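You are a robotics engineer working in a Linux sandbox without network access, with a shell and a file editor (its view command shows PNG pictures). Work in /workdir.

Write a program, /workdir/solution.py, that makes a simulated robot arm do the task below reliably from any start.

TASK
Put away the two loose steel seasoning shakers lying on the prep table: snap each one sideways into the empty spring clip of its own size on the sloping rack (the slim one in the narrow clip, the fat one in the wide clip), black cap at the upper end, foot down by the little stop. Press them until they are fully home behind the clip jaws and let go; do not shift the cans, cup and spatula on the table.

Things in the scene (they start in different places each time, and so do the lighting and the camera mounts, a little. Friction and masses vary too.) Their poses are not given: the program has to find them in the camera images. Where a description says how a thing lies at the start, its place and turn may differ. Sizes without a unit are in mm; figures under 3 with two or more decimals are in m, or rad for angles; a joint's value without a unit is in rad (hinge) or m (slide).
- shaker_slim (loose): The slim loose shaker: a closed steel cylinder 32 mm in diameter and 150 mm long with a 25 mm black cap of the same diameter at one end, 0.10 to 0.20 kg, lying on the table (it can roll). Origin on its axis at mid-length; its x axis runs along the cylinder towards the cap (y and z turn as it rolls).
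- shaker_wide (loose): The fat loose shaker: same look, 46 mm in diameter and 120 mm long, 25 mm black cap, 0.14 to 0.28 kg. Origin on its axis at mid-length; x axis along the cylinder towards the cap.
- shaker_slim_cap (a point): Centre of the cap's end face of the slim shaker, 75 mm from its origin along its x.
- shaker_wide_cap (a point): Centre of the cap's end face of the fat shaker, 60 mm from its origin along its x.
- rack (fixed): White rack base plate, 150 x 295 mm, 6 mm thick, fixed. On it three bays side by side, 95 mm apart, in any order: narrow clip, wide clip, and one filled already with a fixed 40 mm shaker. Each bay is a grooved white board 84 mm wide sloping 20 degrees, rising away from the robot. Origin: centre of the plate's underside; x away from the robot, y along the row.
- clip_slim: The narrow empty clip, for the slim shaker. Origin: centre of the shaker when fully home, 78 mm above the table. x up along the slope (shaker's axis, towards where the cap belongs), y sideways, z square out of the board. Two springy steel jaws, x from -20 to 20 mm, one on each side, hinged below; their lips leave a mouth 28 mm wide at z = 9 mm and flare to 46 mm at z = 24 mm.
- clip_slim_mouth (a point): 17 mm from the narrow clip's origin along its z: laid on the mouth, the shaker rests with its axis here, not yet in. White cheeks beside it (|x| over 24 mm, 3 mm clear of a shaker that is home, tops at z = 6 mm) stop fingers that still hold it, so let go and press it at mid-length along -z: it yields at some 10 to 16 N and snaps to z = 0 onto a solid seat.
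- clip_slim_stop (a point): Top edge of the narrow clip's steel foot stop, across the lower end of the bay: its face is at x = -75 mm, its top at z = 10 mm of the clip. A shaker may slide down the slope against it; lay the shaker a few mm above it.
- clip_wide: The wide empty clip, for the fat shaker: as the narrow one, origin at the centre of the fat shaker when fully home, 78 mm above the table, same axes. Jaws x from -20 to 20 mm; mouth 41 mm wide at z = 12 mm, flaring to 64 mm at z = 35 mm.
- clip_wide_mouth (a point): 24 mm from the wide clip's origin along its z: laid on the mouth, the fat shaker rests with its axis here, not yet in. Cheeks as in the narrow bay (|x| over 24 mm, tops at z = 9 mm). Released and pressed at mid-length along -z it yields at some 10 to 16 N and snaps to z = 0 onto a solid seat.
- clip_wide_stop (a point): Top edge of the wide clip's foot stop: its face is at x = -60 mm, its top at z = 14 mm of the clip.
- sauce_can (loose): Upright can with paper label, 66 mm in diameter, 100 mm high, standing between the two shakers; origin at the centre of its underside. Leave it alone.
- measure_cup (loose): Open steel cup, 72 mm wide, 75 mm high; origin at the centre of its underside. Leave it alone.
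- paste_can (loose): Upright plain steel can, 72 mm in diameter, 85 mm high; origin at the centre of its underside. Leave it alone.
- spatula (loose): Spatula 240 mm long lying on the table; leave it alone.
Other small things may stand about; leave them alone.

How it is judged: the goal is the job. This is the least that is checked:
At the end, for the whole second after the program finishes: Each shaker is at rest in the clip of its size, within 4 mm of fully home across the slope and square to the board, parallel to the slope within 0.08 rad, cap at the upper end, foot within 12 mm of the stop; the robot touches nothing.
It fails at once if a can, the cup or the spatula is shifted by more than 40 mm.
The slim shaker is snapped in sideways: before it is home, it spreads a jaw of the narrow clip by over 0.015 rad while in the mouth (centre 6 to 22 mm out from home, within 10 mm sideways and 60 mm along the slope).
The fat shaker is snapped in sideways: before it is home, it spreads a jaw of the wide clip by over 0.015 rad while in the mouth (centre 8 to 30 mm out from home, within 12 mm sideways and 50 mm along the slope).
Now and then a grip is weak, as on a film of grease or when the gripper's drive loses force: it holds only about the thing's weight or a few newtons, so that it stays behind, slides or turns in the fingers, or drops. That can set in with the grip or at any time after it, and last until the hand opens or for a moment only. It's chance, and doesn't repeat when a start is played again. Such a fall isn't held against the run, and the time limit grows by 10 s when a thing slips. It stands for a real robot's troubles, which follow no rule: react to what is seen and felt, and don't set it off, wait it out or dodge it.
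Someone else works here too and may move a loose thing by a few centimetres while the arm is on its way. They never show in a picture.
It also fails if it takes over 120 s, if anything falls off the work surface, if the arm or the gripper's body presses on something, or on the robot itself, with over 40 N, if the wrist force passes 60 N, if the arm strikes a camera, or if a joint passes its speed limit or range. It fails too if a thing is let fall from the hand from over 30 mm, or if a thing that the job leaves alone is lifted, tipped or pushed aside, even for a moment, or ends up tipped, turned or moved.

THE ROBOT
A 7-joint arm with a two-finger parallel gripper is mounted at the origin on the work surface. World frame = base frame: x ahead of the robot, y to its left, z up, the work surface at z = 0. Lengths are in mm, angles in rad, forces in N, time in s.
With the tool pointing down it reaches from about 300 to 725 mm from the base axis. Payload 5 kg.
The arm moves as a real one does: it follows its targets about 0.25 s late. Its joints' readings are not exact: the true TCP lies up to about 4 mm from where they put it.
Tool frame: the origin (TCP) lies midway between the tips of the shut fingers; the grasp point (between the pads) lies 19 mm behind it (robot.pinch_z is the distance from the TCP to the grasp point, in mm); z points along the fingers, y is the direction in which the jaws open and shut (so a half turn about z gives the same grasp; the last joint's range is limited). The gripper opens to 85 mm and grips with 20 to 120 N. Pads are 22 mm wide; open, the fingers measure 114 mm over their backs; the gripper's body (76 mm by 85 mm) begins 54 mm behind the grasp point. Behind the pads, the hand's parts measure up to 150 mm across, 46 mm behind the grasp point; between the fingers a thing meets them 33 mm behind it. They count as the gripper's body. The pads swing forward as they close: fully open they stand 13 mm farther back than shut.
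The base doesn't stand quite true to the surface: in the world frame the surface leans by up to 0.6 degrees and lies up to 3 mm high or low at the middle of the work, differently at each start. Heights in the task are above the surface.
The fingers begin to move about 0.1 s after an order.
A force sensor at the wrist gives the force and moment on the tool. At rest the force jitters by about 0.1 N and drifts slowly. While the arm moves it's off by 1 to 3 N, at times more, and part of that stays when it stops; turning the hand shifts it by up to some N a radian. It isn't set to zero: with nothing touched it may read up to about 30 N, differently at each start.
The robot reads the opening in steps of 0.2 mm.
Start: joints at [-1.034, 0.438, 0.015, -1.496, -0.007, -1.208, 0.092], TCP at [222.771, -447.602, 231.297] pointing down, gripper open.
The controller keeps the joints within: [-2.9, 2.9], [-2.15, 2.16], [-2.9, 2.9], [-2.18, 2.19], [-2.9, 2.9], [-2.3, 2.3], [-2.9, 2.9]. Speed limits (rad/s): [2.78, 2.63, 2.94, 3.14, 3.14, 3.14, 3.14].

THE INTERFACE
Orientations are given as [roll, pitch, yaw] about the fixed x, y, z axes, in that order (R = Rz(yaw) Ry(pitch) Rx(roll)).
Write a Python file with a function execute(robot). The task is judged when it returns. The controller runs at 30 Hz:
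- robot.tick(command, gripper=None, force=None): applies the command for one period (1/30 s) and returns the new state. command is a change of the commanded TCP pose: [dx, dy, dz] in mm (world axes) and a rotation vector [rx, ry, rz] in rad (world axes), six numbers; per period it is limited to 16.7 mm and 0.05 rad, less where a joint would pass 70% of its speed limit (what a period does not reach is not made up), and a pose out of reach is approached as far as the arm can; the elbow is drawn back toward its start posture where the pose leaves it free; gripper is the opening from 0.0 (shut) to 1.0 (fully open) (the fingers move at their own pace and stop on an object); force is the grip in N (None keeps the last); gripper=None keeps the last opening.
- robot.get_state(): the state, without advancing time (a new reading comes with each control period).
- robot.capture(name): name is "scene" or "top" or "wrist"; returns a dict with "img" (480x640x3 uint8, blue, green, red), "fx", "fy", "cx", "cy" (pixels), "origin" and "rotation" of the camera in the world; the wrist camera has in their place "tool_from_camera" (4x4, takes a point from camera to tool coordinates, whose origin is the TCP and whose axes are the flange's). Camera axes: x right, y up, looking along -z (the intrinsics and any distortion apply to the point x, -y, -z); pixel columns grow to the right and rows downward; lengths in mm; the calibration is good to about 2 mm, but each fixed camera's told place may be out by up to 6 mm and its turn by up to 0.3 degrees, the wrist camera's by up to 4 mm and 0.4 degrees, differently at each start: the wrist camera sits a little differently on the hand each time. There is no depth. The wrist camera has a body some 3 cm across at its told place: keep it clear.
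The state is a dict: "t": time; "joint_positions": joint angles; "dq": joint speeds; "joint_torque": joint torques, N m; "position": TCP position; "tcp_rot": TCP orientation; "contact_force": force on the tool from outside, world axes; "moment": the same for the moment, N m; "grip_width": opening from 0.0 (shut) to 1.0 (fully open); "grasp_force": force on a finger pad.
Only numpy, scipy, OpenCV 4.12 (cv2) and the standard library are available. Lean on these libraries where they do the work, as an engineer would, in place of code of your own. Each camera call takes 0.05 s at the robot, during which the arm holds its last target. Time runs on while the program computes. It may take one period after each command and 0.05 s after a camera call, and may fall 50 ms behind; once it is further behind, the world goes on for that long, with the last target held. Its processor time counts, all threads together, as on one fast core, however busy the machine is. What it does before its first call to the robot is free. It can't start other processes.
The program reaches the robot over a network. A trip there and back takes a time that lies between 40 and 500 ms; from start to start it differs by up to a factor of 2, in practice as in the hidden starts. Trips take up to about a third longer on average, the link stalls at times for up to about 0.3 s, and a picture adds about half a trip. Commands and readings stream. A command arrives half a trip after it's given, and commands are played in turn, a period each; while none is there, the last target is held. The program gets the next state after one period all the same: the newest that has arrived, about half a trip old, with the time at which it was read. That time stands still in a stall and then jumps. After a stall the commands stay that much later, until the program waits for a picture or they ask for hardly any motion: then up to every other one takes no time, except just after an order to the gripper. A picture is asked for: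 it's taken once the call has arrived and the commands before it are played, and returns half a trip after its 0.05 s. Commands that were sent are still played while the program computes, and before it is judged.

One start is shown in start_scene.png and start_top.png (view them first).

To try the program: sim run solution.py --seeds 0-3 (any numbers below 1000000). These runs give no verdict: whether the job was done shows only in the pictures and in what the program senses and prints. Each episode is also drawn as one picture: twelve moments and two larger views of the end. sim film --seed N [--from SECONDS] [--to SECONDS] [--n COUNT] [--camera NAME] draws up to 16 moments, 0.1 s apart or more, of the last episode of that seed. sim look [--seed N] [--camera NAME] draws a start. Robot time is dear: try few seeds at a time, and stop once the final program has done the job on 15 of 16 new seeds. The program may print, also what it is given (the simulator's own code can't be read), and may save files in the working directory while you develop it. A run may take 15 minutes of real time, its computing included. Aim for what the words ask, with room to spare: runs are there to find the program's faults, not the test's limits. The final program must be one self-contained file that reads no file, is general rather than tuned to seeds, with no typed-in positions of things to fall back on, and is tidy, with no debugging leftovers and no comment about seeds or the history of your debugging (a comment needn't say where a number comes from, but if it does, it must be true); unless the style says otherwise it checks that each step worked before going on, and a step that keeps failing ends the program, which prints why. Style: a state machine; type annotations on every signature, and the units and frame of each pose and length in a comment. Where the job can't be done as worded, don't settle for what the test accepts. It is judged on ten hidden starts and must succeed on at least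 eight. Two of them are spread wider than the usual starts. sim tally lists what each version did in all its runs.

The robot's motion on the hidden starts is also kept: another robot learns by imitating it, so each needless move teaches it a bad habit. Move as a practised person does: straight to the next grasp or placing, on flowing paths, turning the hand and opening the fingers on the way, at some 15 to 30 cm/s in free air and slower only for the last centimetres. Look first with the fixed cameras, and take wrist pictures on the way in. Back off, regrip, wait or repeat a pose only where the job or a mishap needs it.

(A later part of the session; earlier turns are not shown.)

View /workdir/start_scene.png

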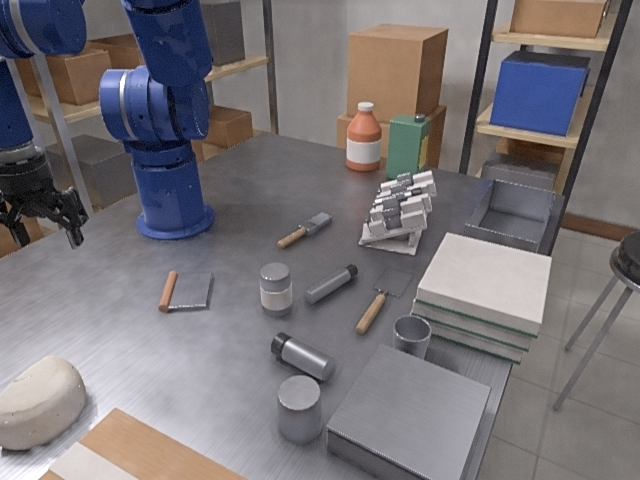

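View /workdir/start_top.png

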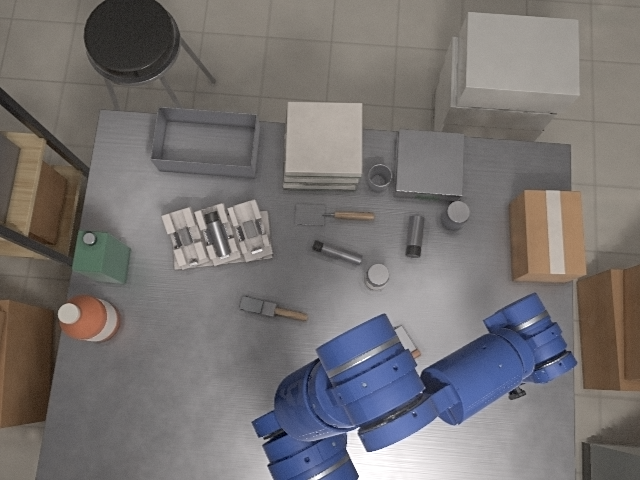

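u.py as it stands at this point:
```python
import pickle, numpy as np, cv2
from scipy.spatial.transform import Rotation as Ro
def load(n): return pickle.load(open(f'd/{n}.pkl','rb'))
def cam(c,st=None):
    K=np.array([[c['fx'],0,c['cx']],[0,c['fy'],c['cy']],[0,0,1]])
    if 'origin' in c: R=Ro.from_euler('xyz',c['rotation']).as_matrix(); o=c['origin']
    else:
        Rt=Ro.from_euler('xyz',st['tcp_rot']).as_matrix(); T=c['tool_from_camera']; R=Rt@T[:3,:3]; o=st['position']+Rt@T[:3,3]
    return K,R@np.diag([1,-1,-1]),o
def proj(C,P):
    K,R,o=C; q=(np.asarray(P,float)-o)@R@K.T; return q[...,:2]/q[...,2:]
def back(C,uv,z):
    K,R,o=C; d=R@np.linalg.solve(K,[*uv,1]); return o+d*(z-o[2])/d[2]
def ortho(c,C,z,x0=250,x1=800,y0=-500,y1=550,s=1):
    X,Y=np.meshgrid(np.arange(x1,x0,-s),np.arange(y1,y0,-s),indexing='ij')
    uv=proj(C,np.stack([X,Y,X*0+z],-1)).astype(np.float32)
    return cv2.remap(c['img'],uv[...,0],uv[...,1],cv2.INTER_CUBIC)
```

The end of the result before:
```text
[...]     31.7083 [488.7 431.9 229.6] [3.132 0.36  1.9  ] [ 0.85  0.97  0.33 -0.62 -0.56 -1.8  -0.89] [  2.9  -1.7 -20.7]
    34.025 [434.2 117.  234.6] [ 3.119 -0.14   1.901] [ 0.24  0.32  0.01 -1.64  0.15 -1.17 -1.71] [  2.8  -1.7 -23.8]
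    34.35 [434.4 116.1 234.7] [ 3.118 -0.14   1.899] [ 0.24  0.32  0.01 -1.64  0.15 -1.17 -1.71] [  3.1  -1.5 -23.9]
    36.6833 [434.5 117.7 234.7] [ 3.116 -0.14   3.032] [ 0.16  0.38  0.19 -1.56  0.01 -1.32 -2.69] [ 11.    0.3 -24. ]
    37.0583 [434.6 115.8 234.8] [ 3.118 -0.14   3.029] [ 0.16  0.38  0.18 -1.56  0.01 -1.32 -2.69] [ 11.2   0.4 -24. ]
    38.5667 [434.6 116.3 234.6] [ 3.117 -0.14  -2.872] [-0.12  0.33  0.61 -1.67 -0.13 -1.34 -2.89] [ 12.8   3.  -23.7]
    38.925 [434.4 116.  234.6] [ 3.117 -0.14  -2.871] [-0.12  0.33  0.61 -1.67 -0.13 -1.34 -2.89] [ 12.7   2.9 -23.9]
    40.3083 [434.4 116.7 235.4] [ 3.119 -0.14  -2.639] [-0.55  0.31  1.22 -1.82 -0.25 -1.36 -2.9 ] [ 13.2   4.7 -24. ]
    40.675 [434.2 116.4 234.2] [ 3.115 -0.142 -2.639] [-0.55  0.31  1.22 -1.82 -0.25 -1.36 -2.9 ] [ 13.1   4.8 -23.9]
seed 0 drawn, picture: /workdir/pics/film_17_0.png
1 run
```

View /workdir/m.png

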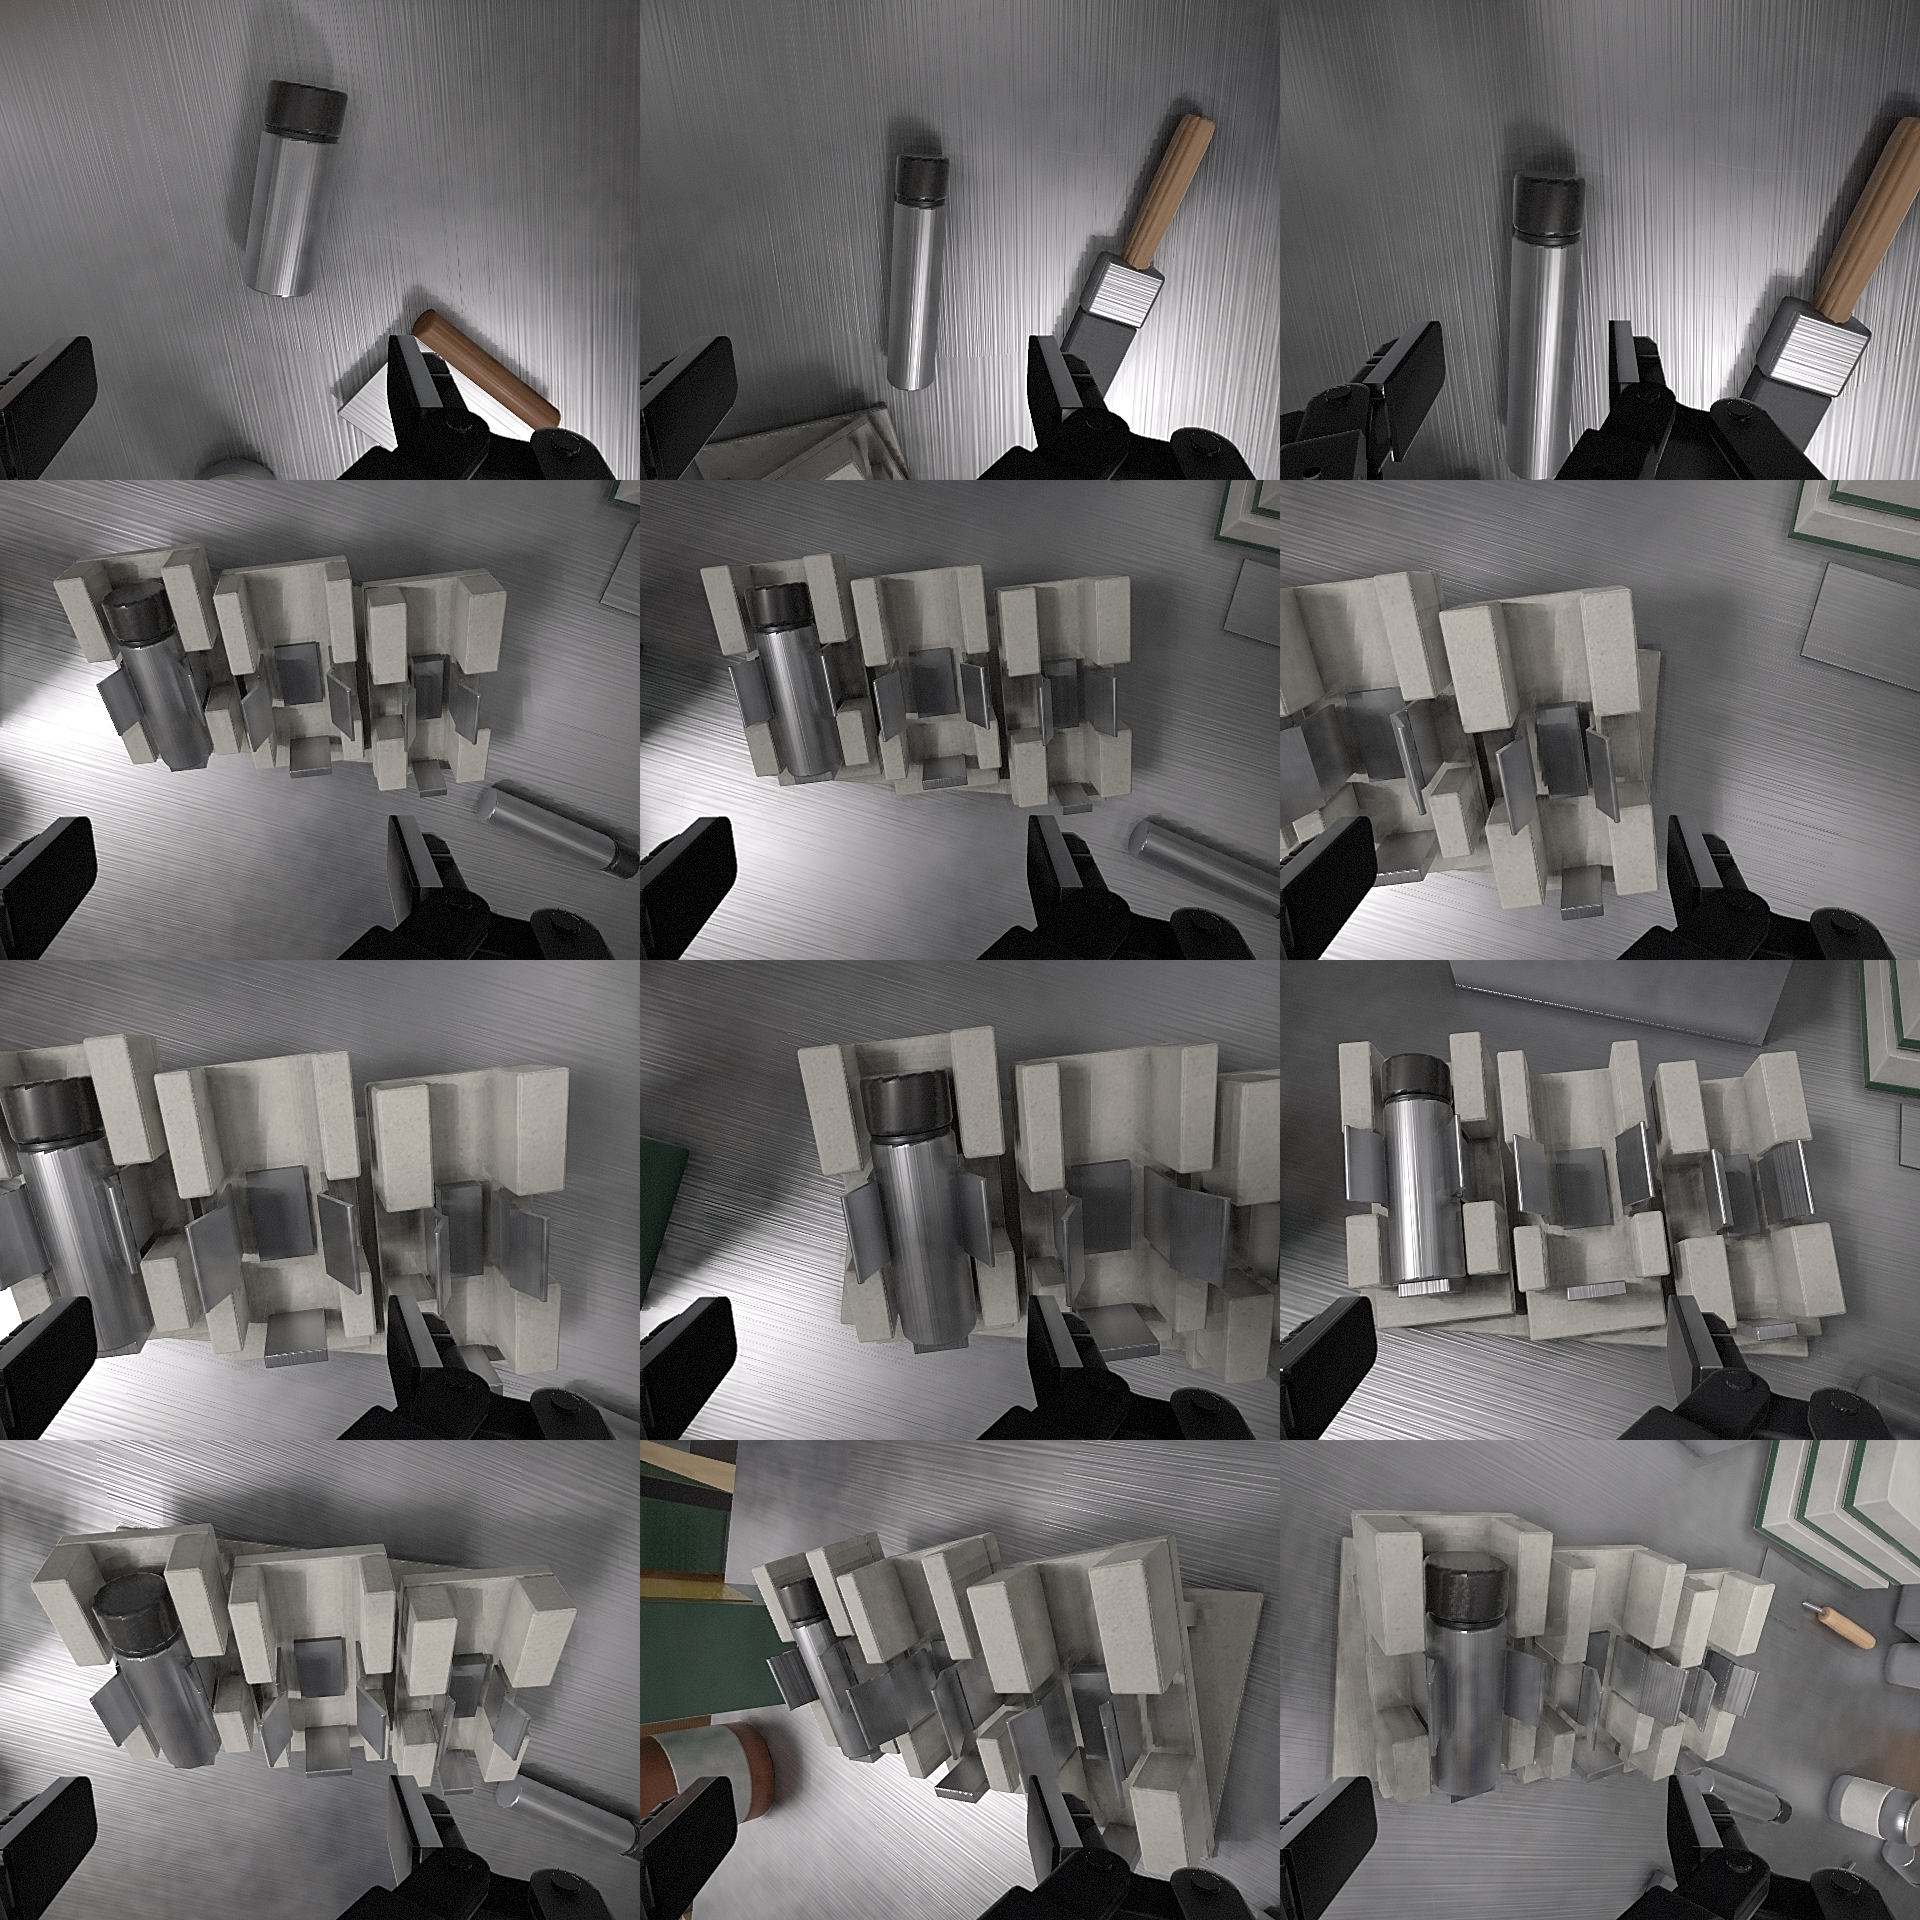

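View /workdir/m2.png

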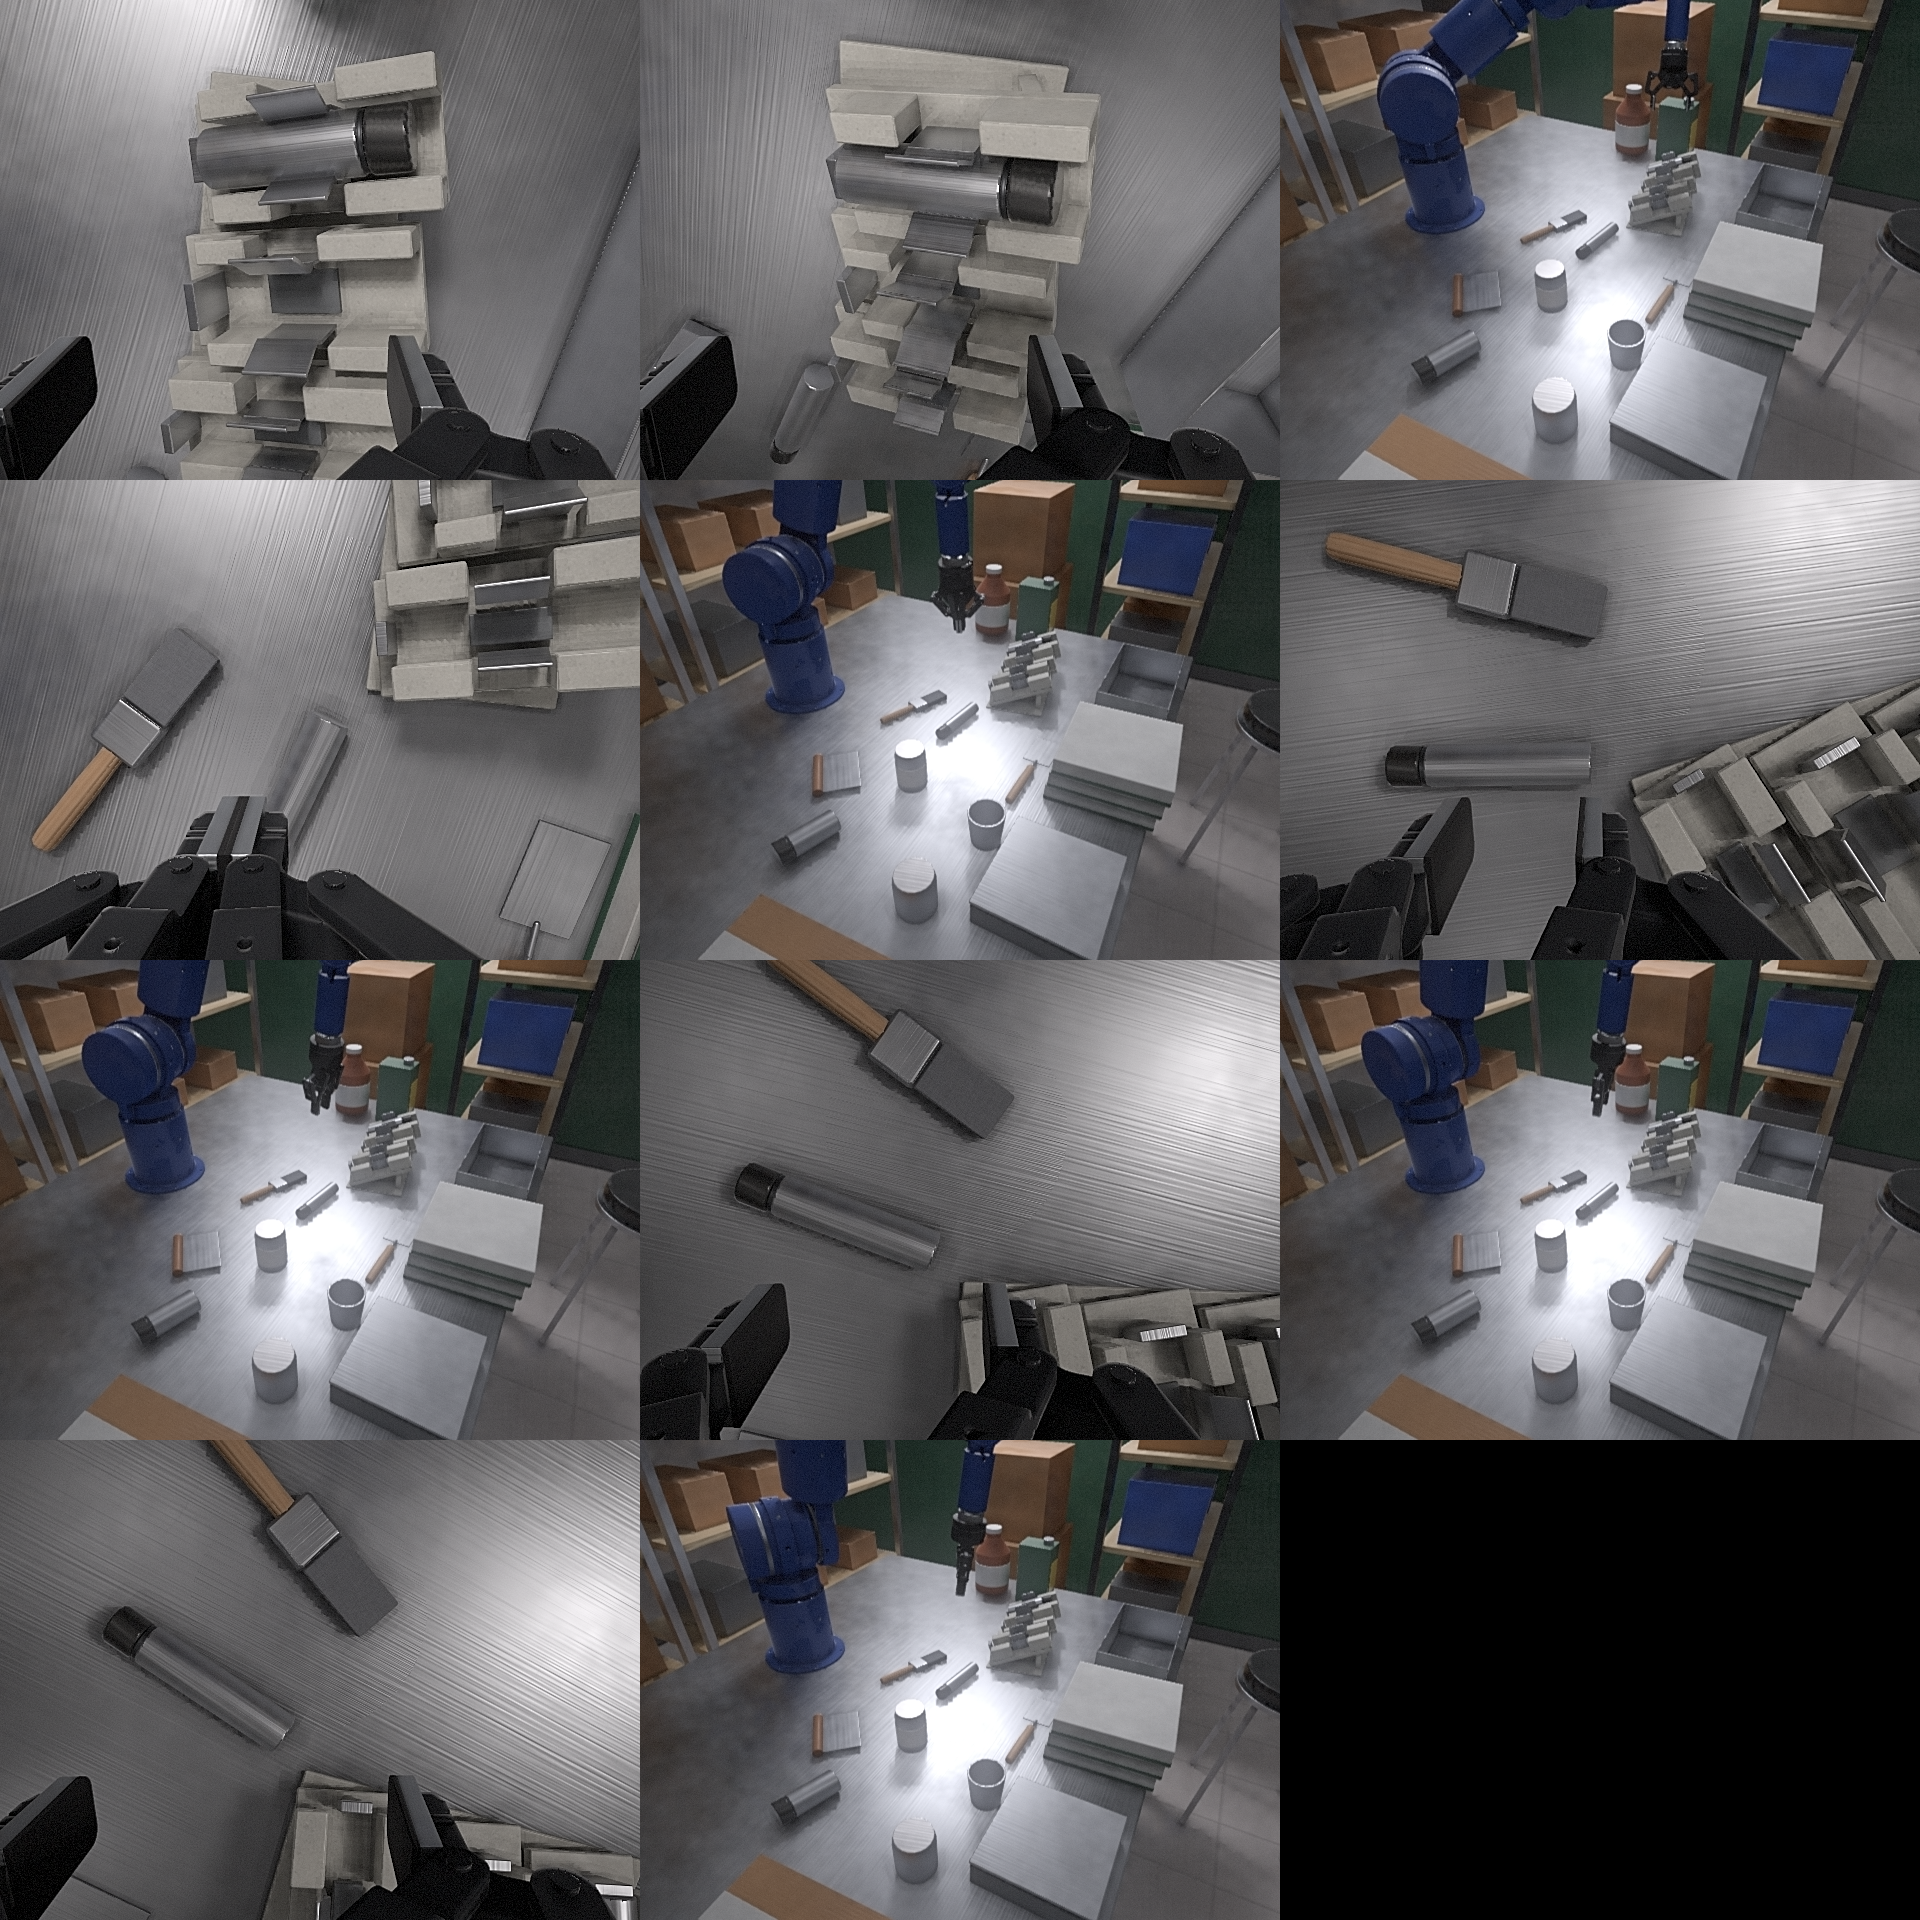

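```bash
cd /workdir; cat > kin.py <<'E'
from u import *
from scipy.optimize import least_squares
p,l=load('survey0')
Q=np.array([s['joint_positions'] for _,s in l]);P=np.array([s['position'] for _,s in l]);R=Ro.from_euler('xyz',[s['tcp_rot'] for _,s in l])
import itertools
def fk(Q,sg,d):
    ax='zyzyzyz';r=Ro.identity(len(Q));p=np.zeros((len(Q),3))+[0,0,d[0]]
    for i in range(7):
        r=r*Ro.from_euler(ax[i],Q[:,i]*sg[i])
        if i in(2,4,6): p=p+r.apply([0,0,d[i//2]])
    return p,r
best=[]
for sg in itertools.product([1,-1],repeat=7):
    _,r=fk(Q[::20],sg,[0]*4); e=r.inv()*R[::20]; best.append(((e*e.mean().inv()).magnitude().mean(),sg,e.mean().as_rotvec()))
best.sort(key=lambda x:x[0]);print(best[:2]); sg=best[0][1]
f=least_squares(lambda d:(fk(Q,sg,d)[0]-P).ravel(),[300,300,300,300]);print(f.x,np.abs(f.fun).max())
for i in list(range(0,130,2)): print(i,l[i][1]['t'],l[i][0].round(1),P[i].round(1),l[i][1]['contact_force'].round(1),l[i][1]['moment'].round(3))
E
python3 kin.py; python3 -c "
from u import *
p,l=load('survey0')
cv2.imwrite('m.png',cv2.resize(p[6][0]['img'],None,fx=3,fy=3,interpolation=cv2.INTER_CUBIC))"
```

View /workdir/m.png

```text
[(np.float64(5.391682089779149e-16), (1, 1, 1, -1, 1, -1, 1), array([ 1.22295059e-16, -6.97470889e-16,  3.14112955e+00])), (np.float64(0.3557696217343827), (1, 1, 1, -1, -1, -1, 1), array([-0.07065033, -0.21524013,  3.12461147]))]
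[312.93473293 438.56444375 342.28438222 357.92344558] 133.0781225332666
0 0.675 [ 223.5 -446.9  230.5] [ 222.6 -447.3  230.8] [  6.9  13.7 -22.8] [ 0.422 -0.017  0.122]
2 0.7333 [ 230.3 -444.4  228.2] [ 222.6 -447.3  230.8] [  6.9  13.7 -22.9] [ 0.425 -0.009  0.118]
4 0.7917 [ 242.5 -439.7  224. ] [ 222.6 -447.3  230.8] [  7.   13.7 -22.8] [ 0.429 -0.018  0.113]
6 0.8583 [ 259.1 -433.4  218.3] [ 222.7 -447.3  230.8] [  6.9  13.5 -22.8] [ 0.421 -0.006  0.116]
8 0.9333 [ 278.8 -426.   211.5] [ 222.7 -447.3  230.8] [  6.9  13.7 -23. ] [ 0.433 -0.017  0.124]
10 0.9917 [ 300.3 -417.8  204.2] [ 222.7 -447.2  230.8] [  6.6  13.5 -22.9] [0.405 0.011 0.118]
12 1.075 [ 322.4 -409.4  196.6] [ 225.2 -446.   230.8] [  6.1  13.5 -22.8] [0.391 0.042 0.122]
14 1.15 [ 343.9 -401.3  189.2] [ 232.8 -443.8  230.5] [  6.6  13.2 -22.6] [0.401 0.044 0.129]
16 1.1917 [ 363.5 -393.8  182.5] [ 239.  -441.9  229.6] [  7.1  13.1 -22.5] [ 0.42  -0.001  0.129]
18 1.275 [ 380.1 -387.5  176.8] [ 253.  -436.8  225.6] [  6.7  13.3 -22.5] [0.437 0.009 0.129]
20 1.3417 [ 392.4 -382.9  172.6] [ 267.1 -431.8  220.9] [  7.1  13.5 -23.6] [ 0.433 -0.004  0.135]
22 1.3917 [ 399.1 -380.3  170.3] [ 279.4 -427.5  216.7] [  7.7  13.6 -22.9] [ 0.453 -0.02   0.128]
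24 1.4667 [ 400. -380.  170.] [ 300.3 -420.1  209.7] [  8.7  12.8 -23. ] [ 0.458 -0.055  0.135]
26 1.5333 [ 400. -380.  170.] [ 320.  -412.7  203. ] [  8.8  13.2 -23.2] [ 0.473 -0.081  0.143]
28 1.6083 [ 400. -380.  170.] [ 341.8 -404.3  195.4] [ 10.1  13.5 -22.3] [ 0.481 -0.126  0.134]
30 1.65 [ 400. -380.  170.] [ 353.  -399.8  191.5] [ 10.7  13.  -22.2] [ 0.492 -0.159  0.147]
32 1.7333 [ 400. -380.  170.] [ 372.  -391.8  184.4] [ 11.7  12.8 -23.1] [ 0.502 -0.197  0.146]
34 1.8083 [ 400. -380.  170.] [ 384.  -386.3  179.6] [ 11.2  12.5 -23.6] [ 0.504 -0.205  0.145]
36 1.85 [ 400. -380.  170.] [ 388.4 -384.2  177.8] [ 11.8  12.2 -23.4] [ 0.501 -0.206  0.144]
38 1.9417 [ 400. -380.  170.] [ 394.1 -381.7  175.6] [ 11.5  12.  -23.1] [ 0.503 -0.186  0.145]
40 1.9917 [ 400. -380.  170.] [ 395.8 -381.3  175.1] [ 11.2  12.  -22.8] [ 0.497 -0.172  0.147]
42 2.075 [ 400. -380.  170.] [ 397.3 -381.5  174.5] [ 11.   11.6 -22.9] [ 0.484 -0.173  0.142]
44 2.5333 [ 400.1 -379.5  170. ] [ 400.2 -380.6  171.2] [ 10.6  11.5 -22.7] [ 0.49  -0.172  0.155]
46 2.6 [ 400.5 -375.7  170. ] [ 401.1 -380.1  171.1] [ 11.1  11.5 -22.8] [ 0.493 -0.182  0.147]
48 2.6667 [ 401.4 -368.5  170. ] [ 401.3 -380.   171.1] [ 11.1  11.5 -22.9] [ 0.482 -0.162  0.144]
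50 2.7333 [ 402.7 -358.1  170. ] [ 401.3 -380.1  171.1] [ 11.   11.5 -23. ] [ 0.477 -0.163  0.152]
52 2.8 [ 404.3 -344.9  170. ] [ 401.3 -380.3  171.1] [ 11.1  11.5 -22.9] [ 0.479 -0.168  0.147]
54 2.85 [ 406.2 -329.2  170. ] [ 401.3 -380.4  171.1] [ 10.9  11.4 -22.8] [ 0.489 -0.163  0.148]
56 2.9333 [ 408.4 -311.3  170. ] [ 401.4 -380.6  170.8] [ 11.3  11.1 -22.5] [ 0.455 -0.181  0.148]
58 3.0 [ 410.8 -291.4  170. ] [ 400.4 -378.4  168.8] [ 10.8  10.  -22.6] [ 0.426 -0.17   0.143]
60 3.075 [ 413.4 -270.   170. ] [ 399.7 -371.8  166.1] [ 10.9  11.  -22.9] [ 0.428 -0.163  0.142]
62 3.1333 [ 416.2 -247.4  170. ] [ 400.5 -364.   165.4] [ 10.6  10.7 -23.4] [ 0.421 -0.152  0.139]
64 3.1833 [ 419.1 -223.8  170. ] [ 402.3 -355.7  165.9] [ 10.7  10.6 -23.3] [ 0.422 -0.167  0.137]
66 3.275 [ 422.  -199.5  170. ] [ 406.9 -337.   167.6] [ 11.1  10.9 -22.4] [ 0.446 -0.169  0.145]
68 3.3333 [ 425. -175.  170.] [ 409.9 -323.1  168.2] [ 11.3  10.8 -23.1] [ 0.459 -0.177  0.144]
70 3.3917 [ 428.  -150.5  170. ] [ 412.3 -307.9  168.5] [ 10.6  10.9 -22.5] [ 0.449 -0.168  0.14 ]
72 3.4583 [ 430.9 -126.2  170. ] [ 414.7 -288.9  168.6] [ 10.9  11.4 -22.7] [ 0.459 -0.165  0.143]
74 3.5333 [ 433.8 -102.6  170. ] [ 417.4 -266.   168.7] [ 11.4  11.3 -23.8] [ 0.461 -0.157  0.136]
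76 3.6 [436.6 -80.  170. ] [ 420.2 -244.1  168.9] [ 10.2  11.5 -23.7] [ 0.459 -0.156  0.143]
78 3.6667 [439.2 -58.6 170. ] [ 423.2 -221.1  169.1] [ 10.5  11.3 -23.2] [ 0.474 -0.156  0.144]
80 3.7333 [441.6 -38.7 170. ] [ 426.2 -197.5  169.3] [ 10.8  11.6 -22.8] [ 0.476 -0.175  0.145]
82 3.8 [443.8 -20.8 170. ] [ 428.8 -173.9  169.5] [ 11.1  11.4 -22.4] [ 0.472 -0.172  0.14 ]
84 3.8667 [445.7  -5.1 170. ] [ 431.2 -150.7  169.8] [ 11.3  12.  -23.2] [ 0.49  -0.163  0.144]
86 3.9333 [447.3   8.1 170. ] [ 433.2 -128.2  170. ] [ 10.1  12.  -23.6] [ 0.468 -0.156  0.141]
88 3.9917 [448.6  18.5 170. ] [ 435.3 -108.4  170. ] [ 10.5  12.6 -22.4] [ 0.485 -0.145  0.14 ]
90 4.075 [449.5  25.7 170. ] [438.5 -80.9 170.1] [ 11.1  11.5 -22.2] [ 0.472 -0.152  0.141]
92 4.1333 [449.9  29.5 170. ] [440.7 -62.4 170. ] [ 10.7  10.6 -23. ] [ 0.499 -0.163  0.141]
94 4.2 [450.  30. 170.] [442.9 -42.8 170. ] [ 11.2  11.7 -22.3] [ 0.499 -0.154  0.132]
96 4.2583 [450.  30. 170.] [444.5 -27.3 169.9] [ 11.1  11.8 -22.3] [ 0.501 -0.176  0.138]
98 4.3333 [450.  30. 170.] [445.9 -10.  169.7] [ 10.3  12.4 -22.8] [ 0.508 -0.154  0.137]
100 4.4 [450.  30. 170.] [446.4   2.8 169.6] [ 10.1  12.8 -22.8] [ 0.513 -0.157  0.139]
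102 4.475 [450.  30. 170.] [446.5  13.8 169.5] [ 10.7  13.1 -23.3] [ 0.521 -0.157  0.146]
104 4.525 [450.  30. 170.] [446.7  18.8 169.6] [ 10.3  13.  -23.2] [ 0.516 -0.129  0.136]
106 4.6 [450.  30. 170.] [448.5  23.7 170.6] [ 10.5  12.5 -22.9] [ 0.499 -0.137  0.14 ]
108 4.6667 [450.  30. 170.] [450.4  26.3 171.7] [ 10.5  11.7 -23.1] [ 0.478 -0.145  0.136]
110 4.7417 [450.  30. 170.] [451.8  28.1 172.3] [ 10.5  11.9 -22.5] [ 0.472 -0.136  0.14 ]
112 4.8 [450.  30. 170.] [452.2  29.2 171.9] [ 10.7  12.  -23. ] [ 0.477 -0.161  0.14 ]
114 5.2417 [450.   30.  167.8] [450.4  29.  170.6] [ 10.4  11.9 -22.8] [ 0.472 -0.151  0.136]
116 5.3167 [450.   30.  152.7] [450.4  29.4 170.6] [ 10.4  12.  -22.9] [ 0.473 -0.15   0.142]
118 5.3833 [450.  30. 130.] [450.3  29.6 170.6] [ 10.6  12.1 -22.8] [ 0.477 -0.152  0.134]
120 5.4333 [450.   30.  107.3] [450.3  29.7 170.5] [ 10.5  12.1 -22.9] [ 0.471 -0.15   0.139]
122 5.5167 [450.   30.   92.2] [450.2  29.7 170.4] [ 10.3  11.8 -22.5] [ 0.472 -0.154  0.145]
124 5.575 [450.  30.  90.] [449.9  29.6 169.6] [  9.3  11.9 -22.1] [ 0.464 -0.072  0.14 ]
126 5.625 [450.  30.  90.] [452.2  29.9 167.1] [ 10.1  12.2 -21.2] [ 0.47  -0.141  0.141]
128 5.7167 [450.  30.  90.] [455.6  30.5 153.4] [ 11.1  11.4 -21.1] [ 0.471 -0.171  0.139]
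```

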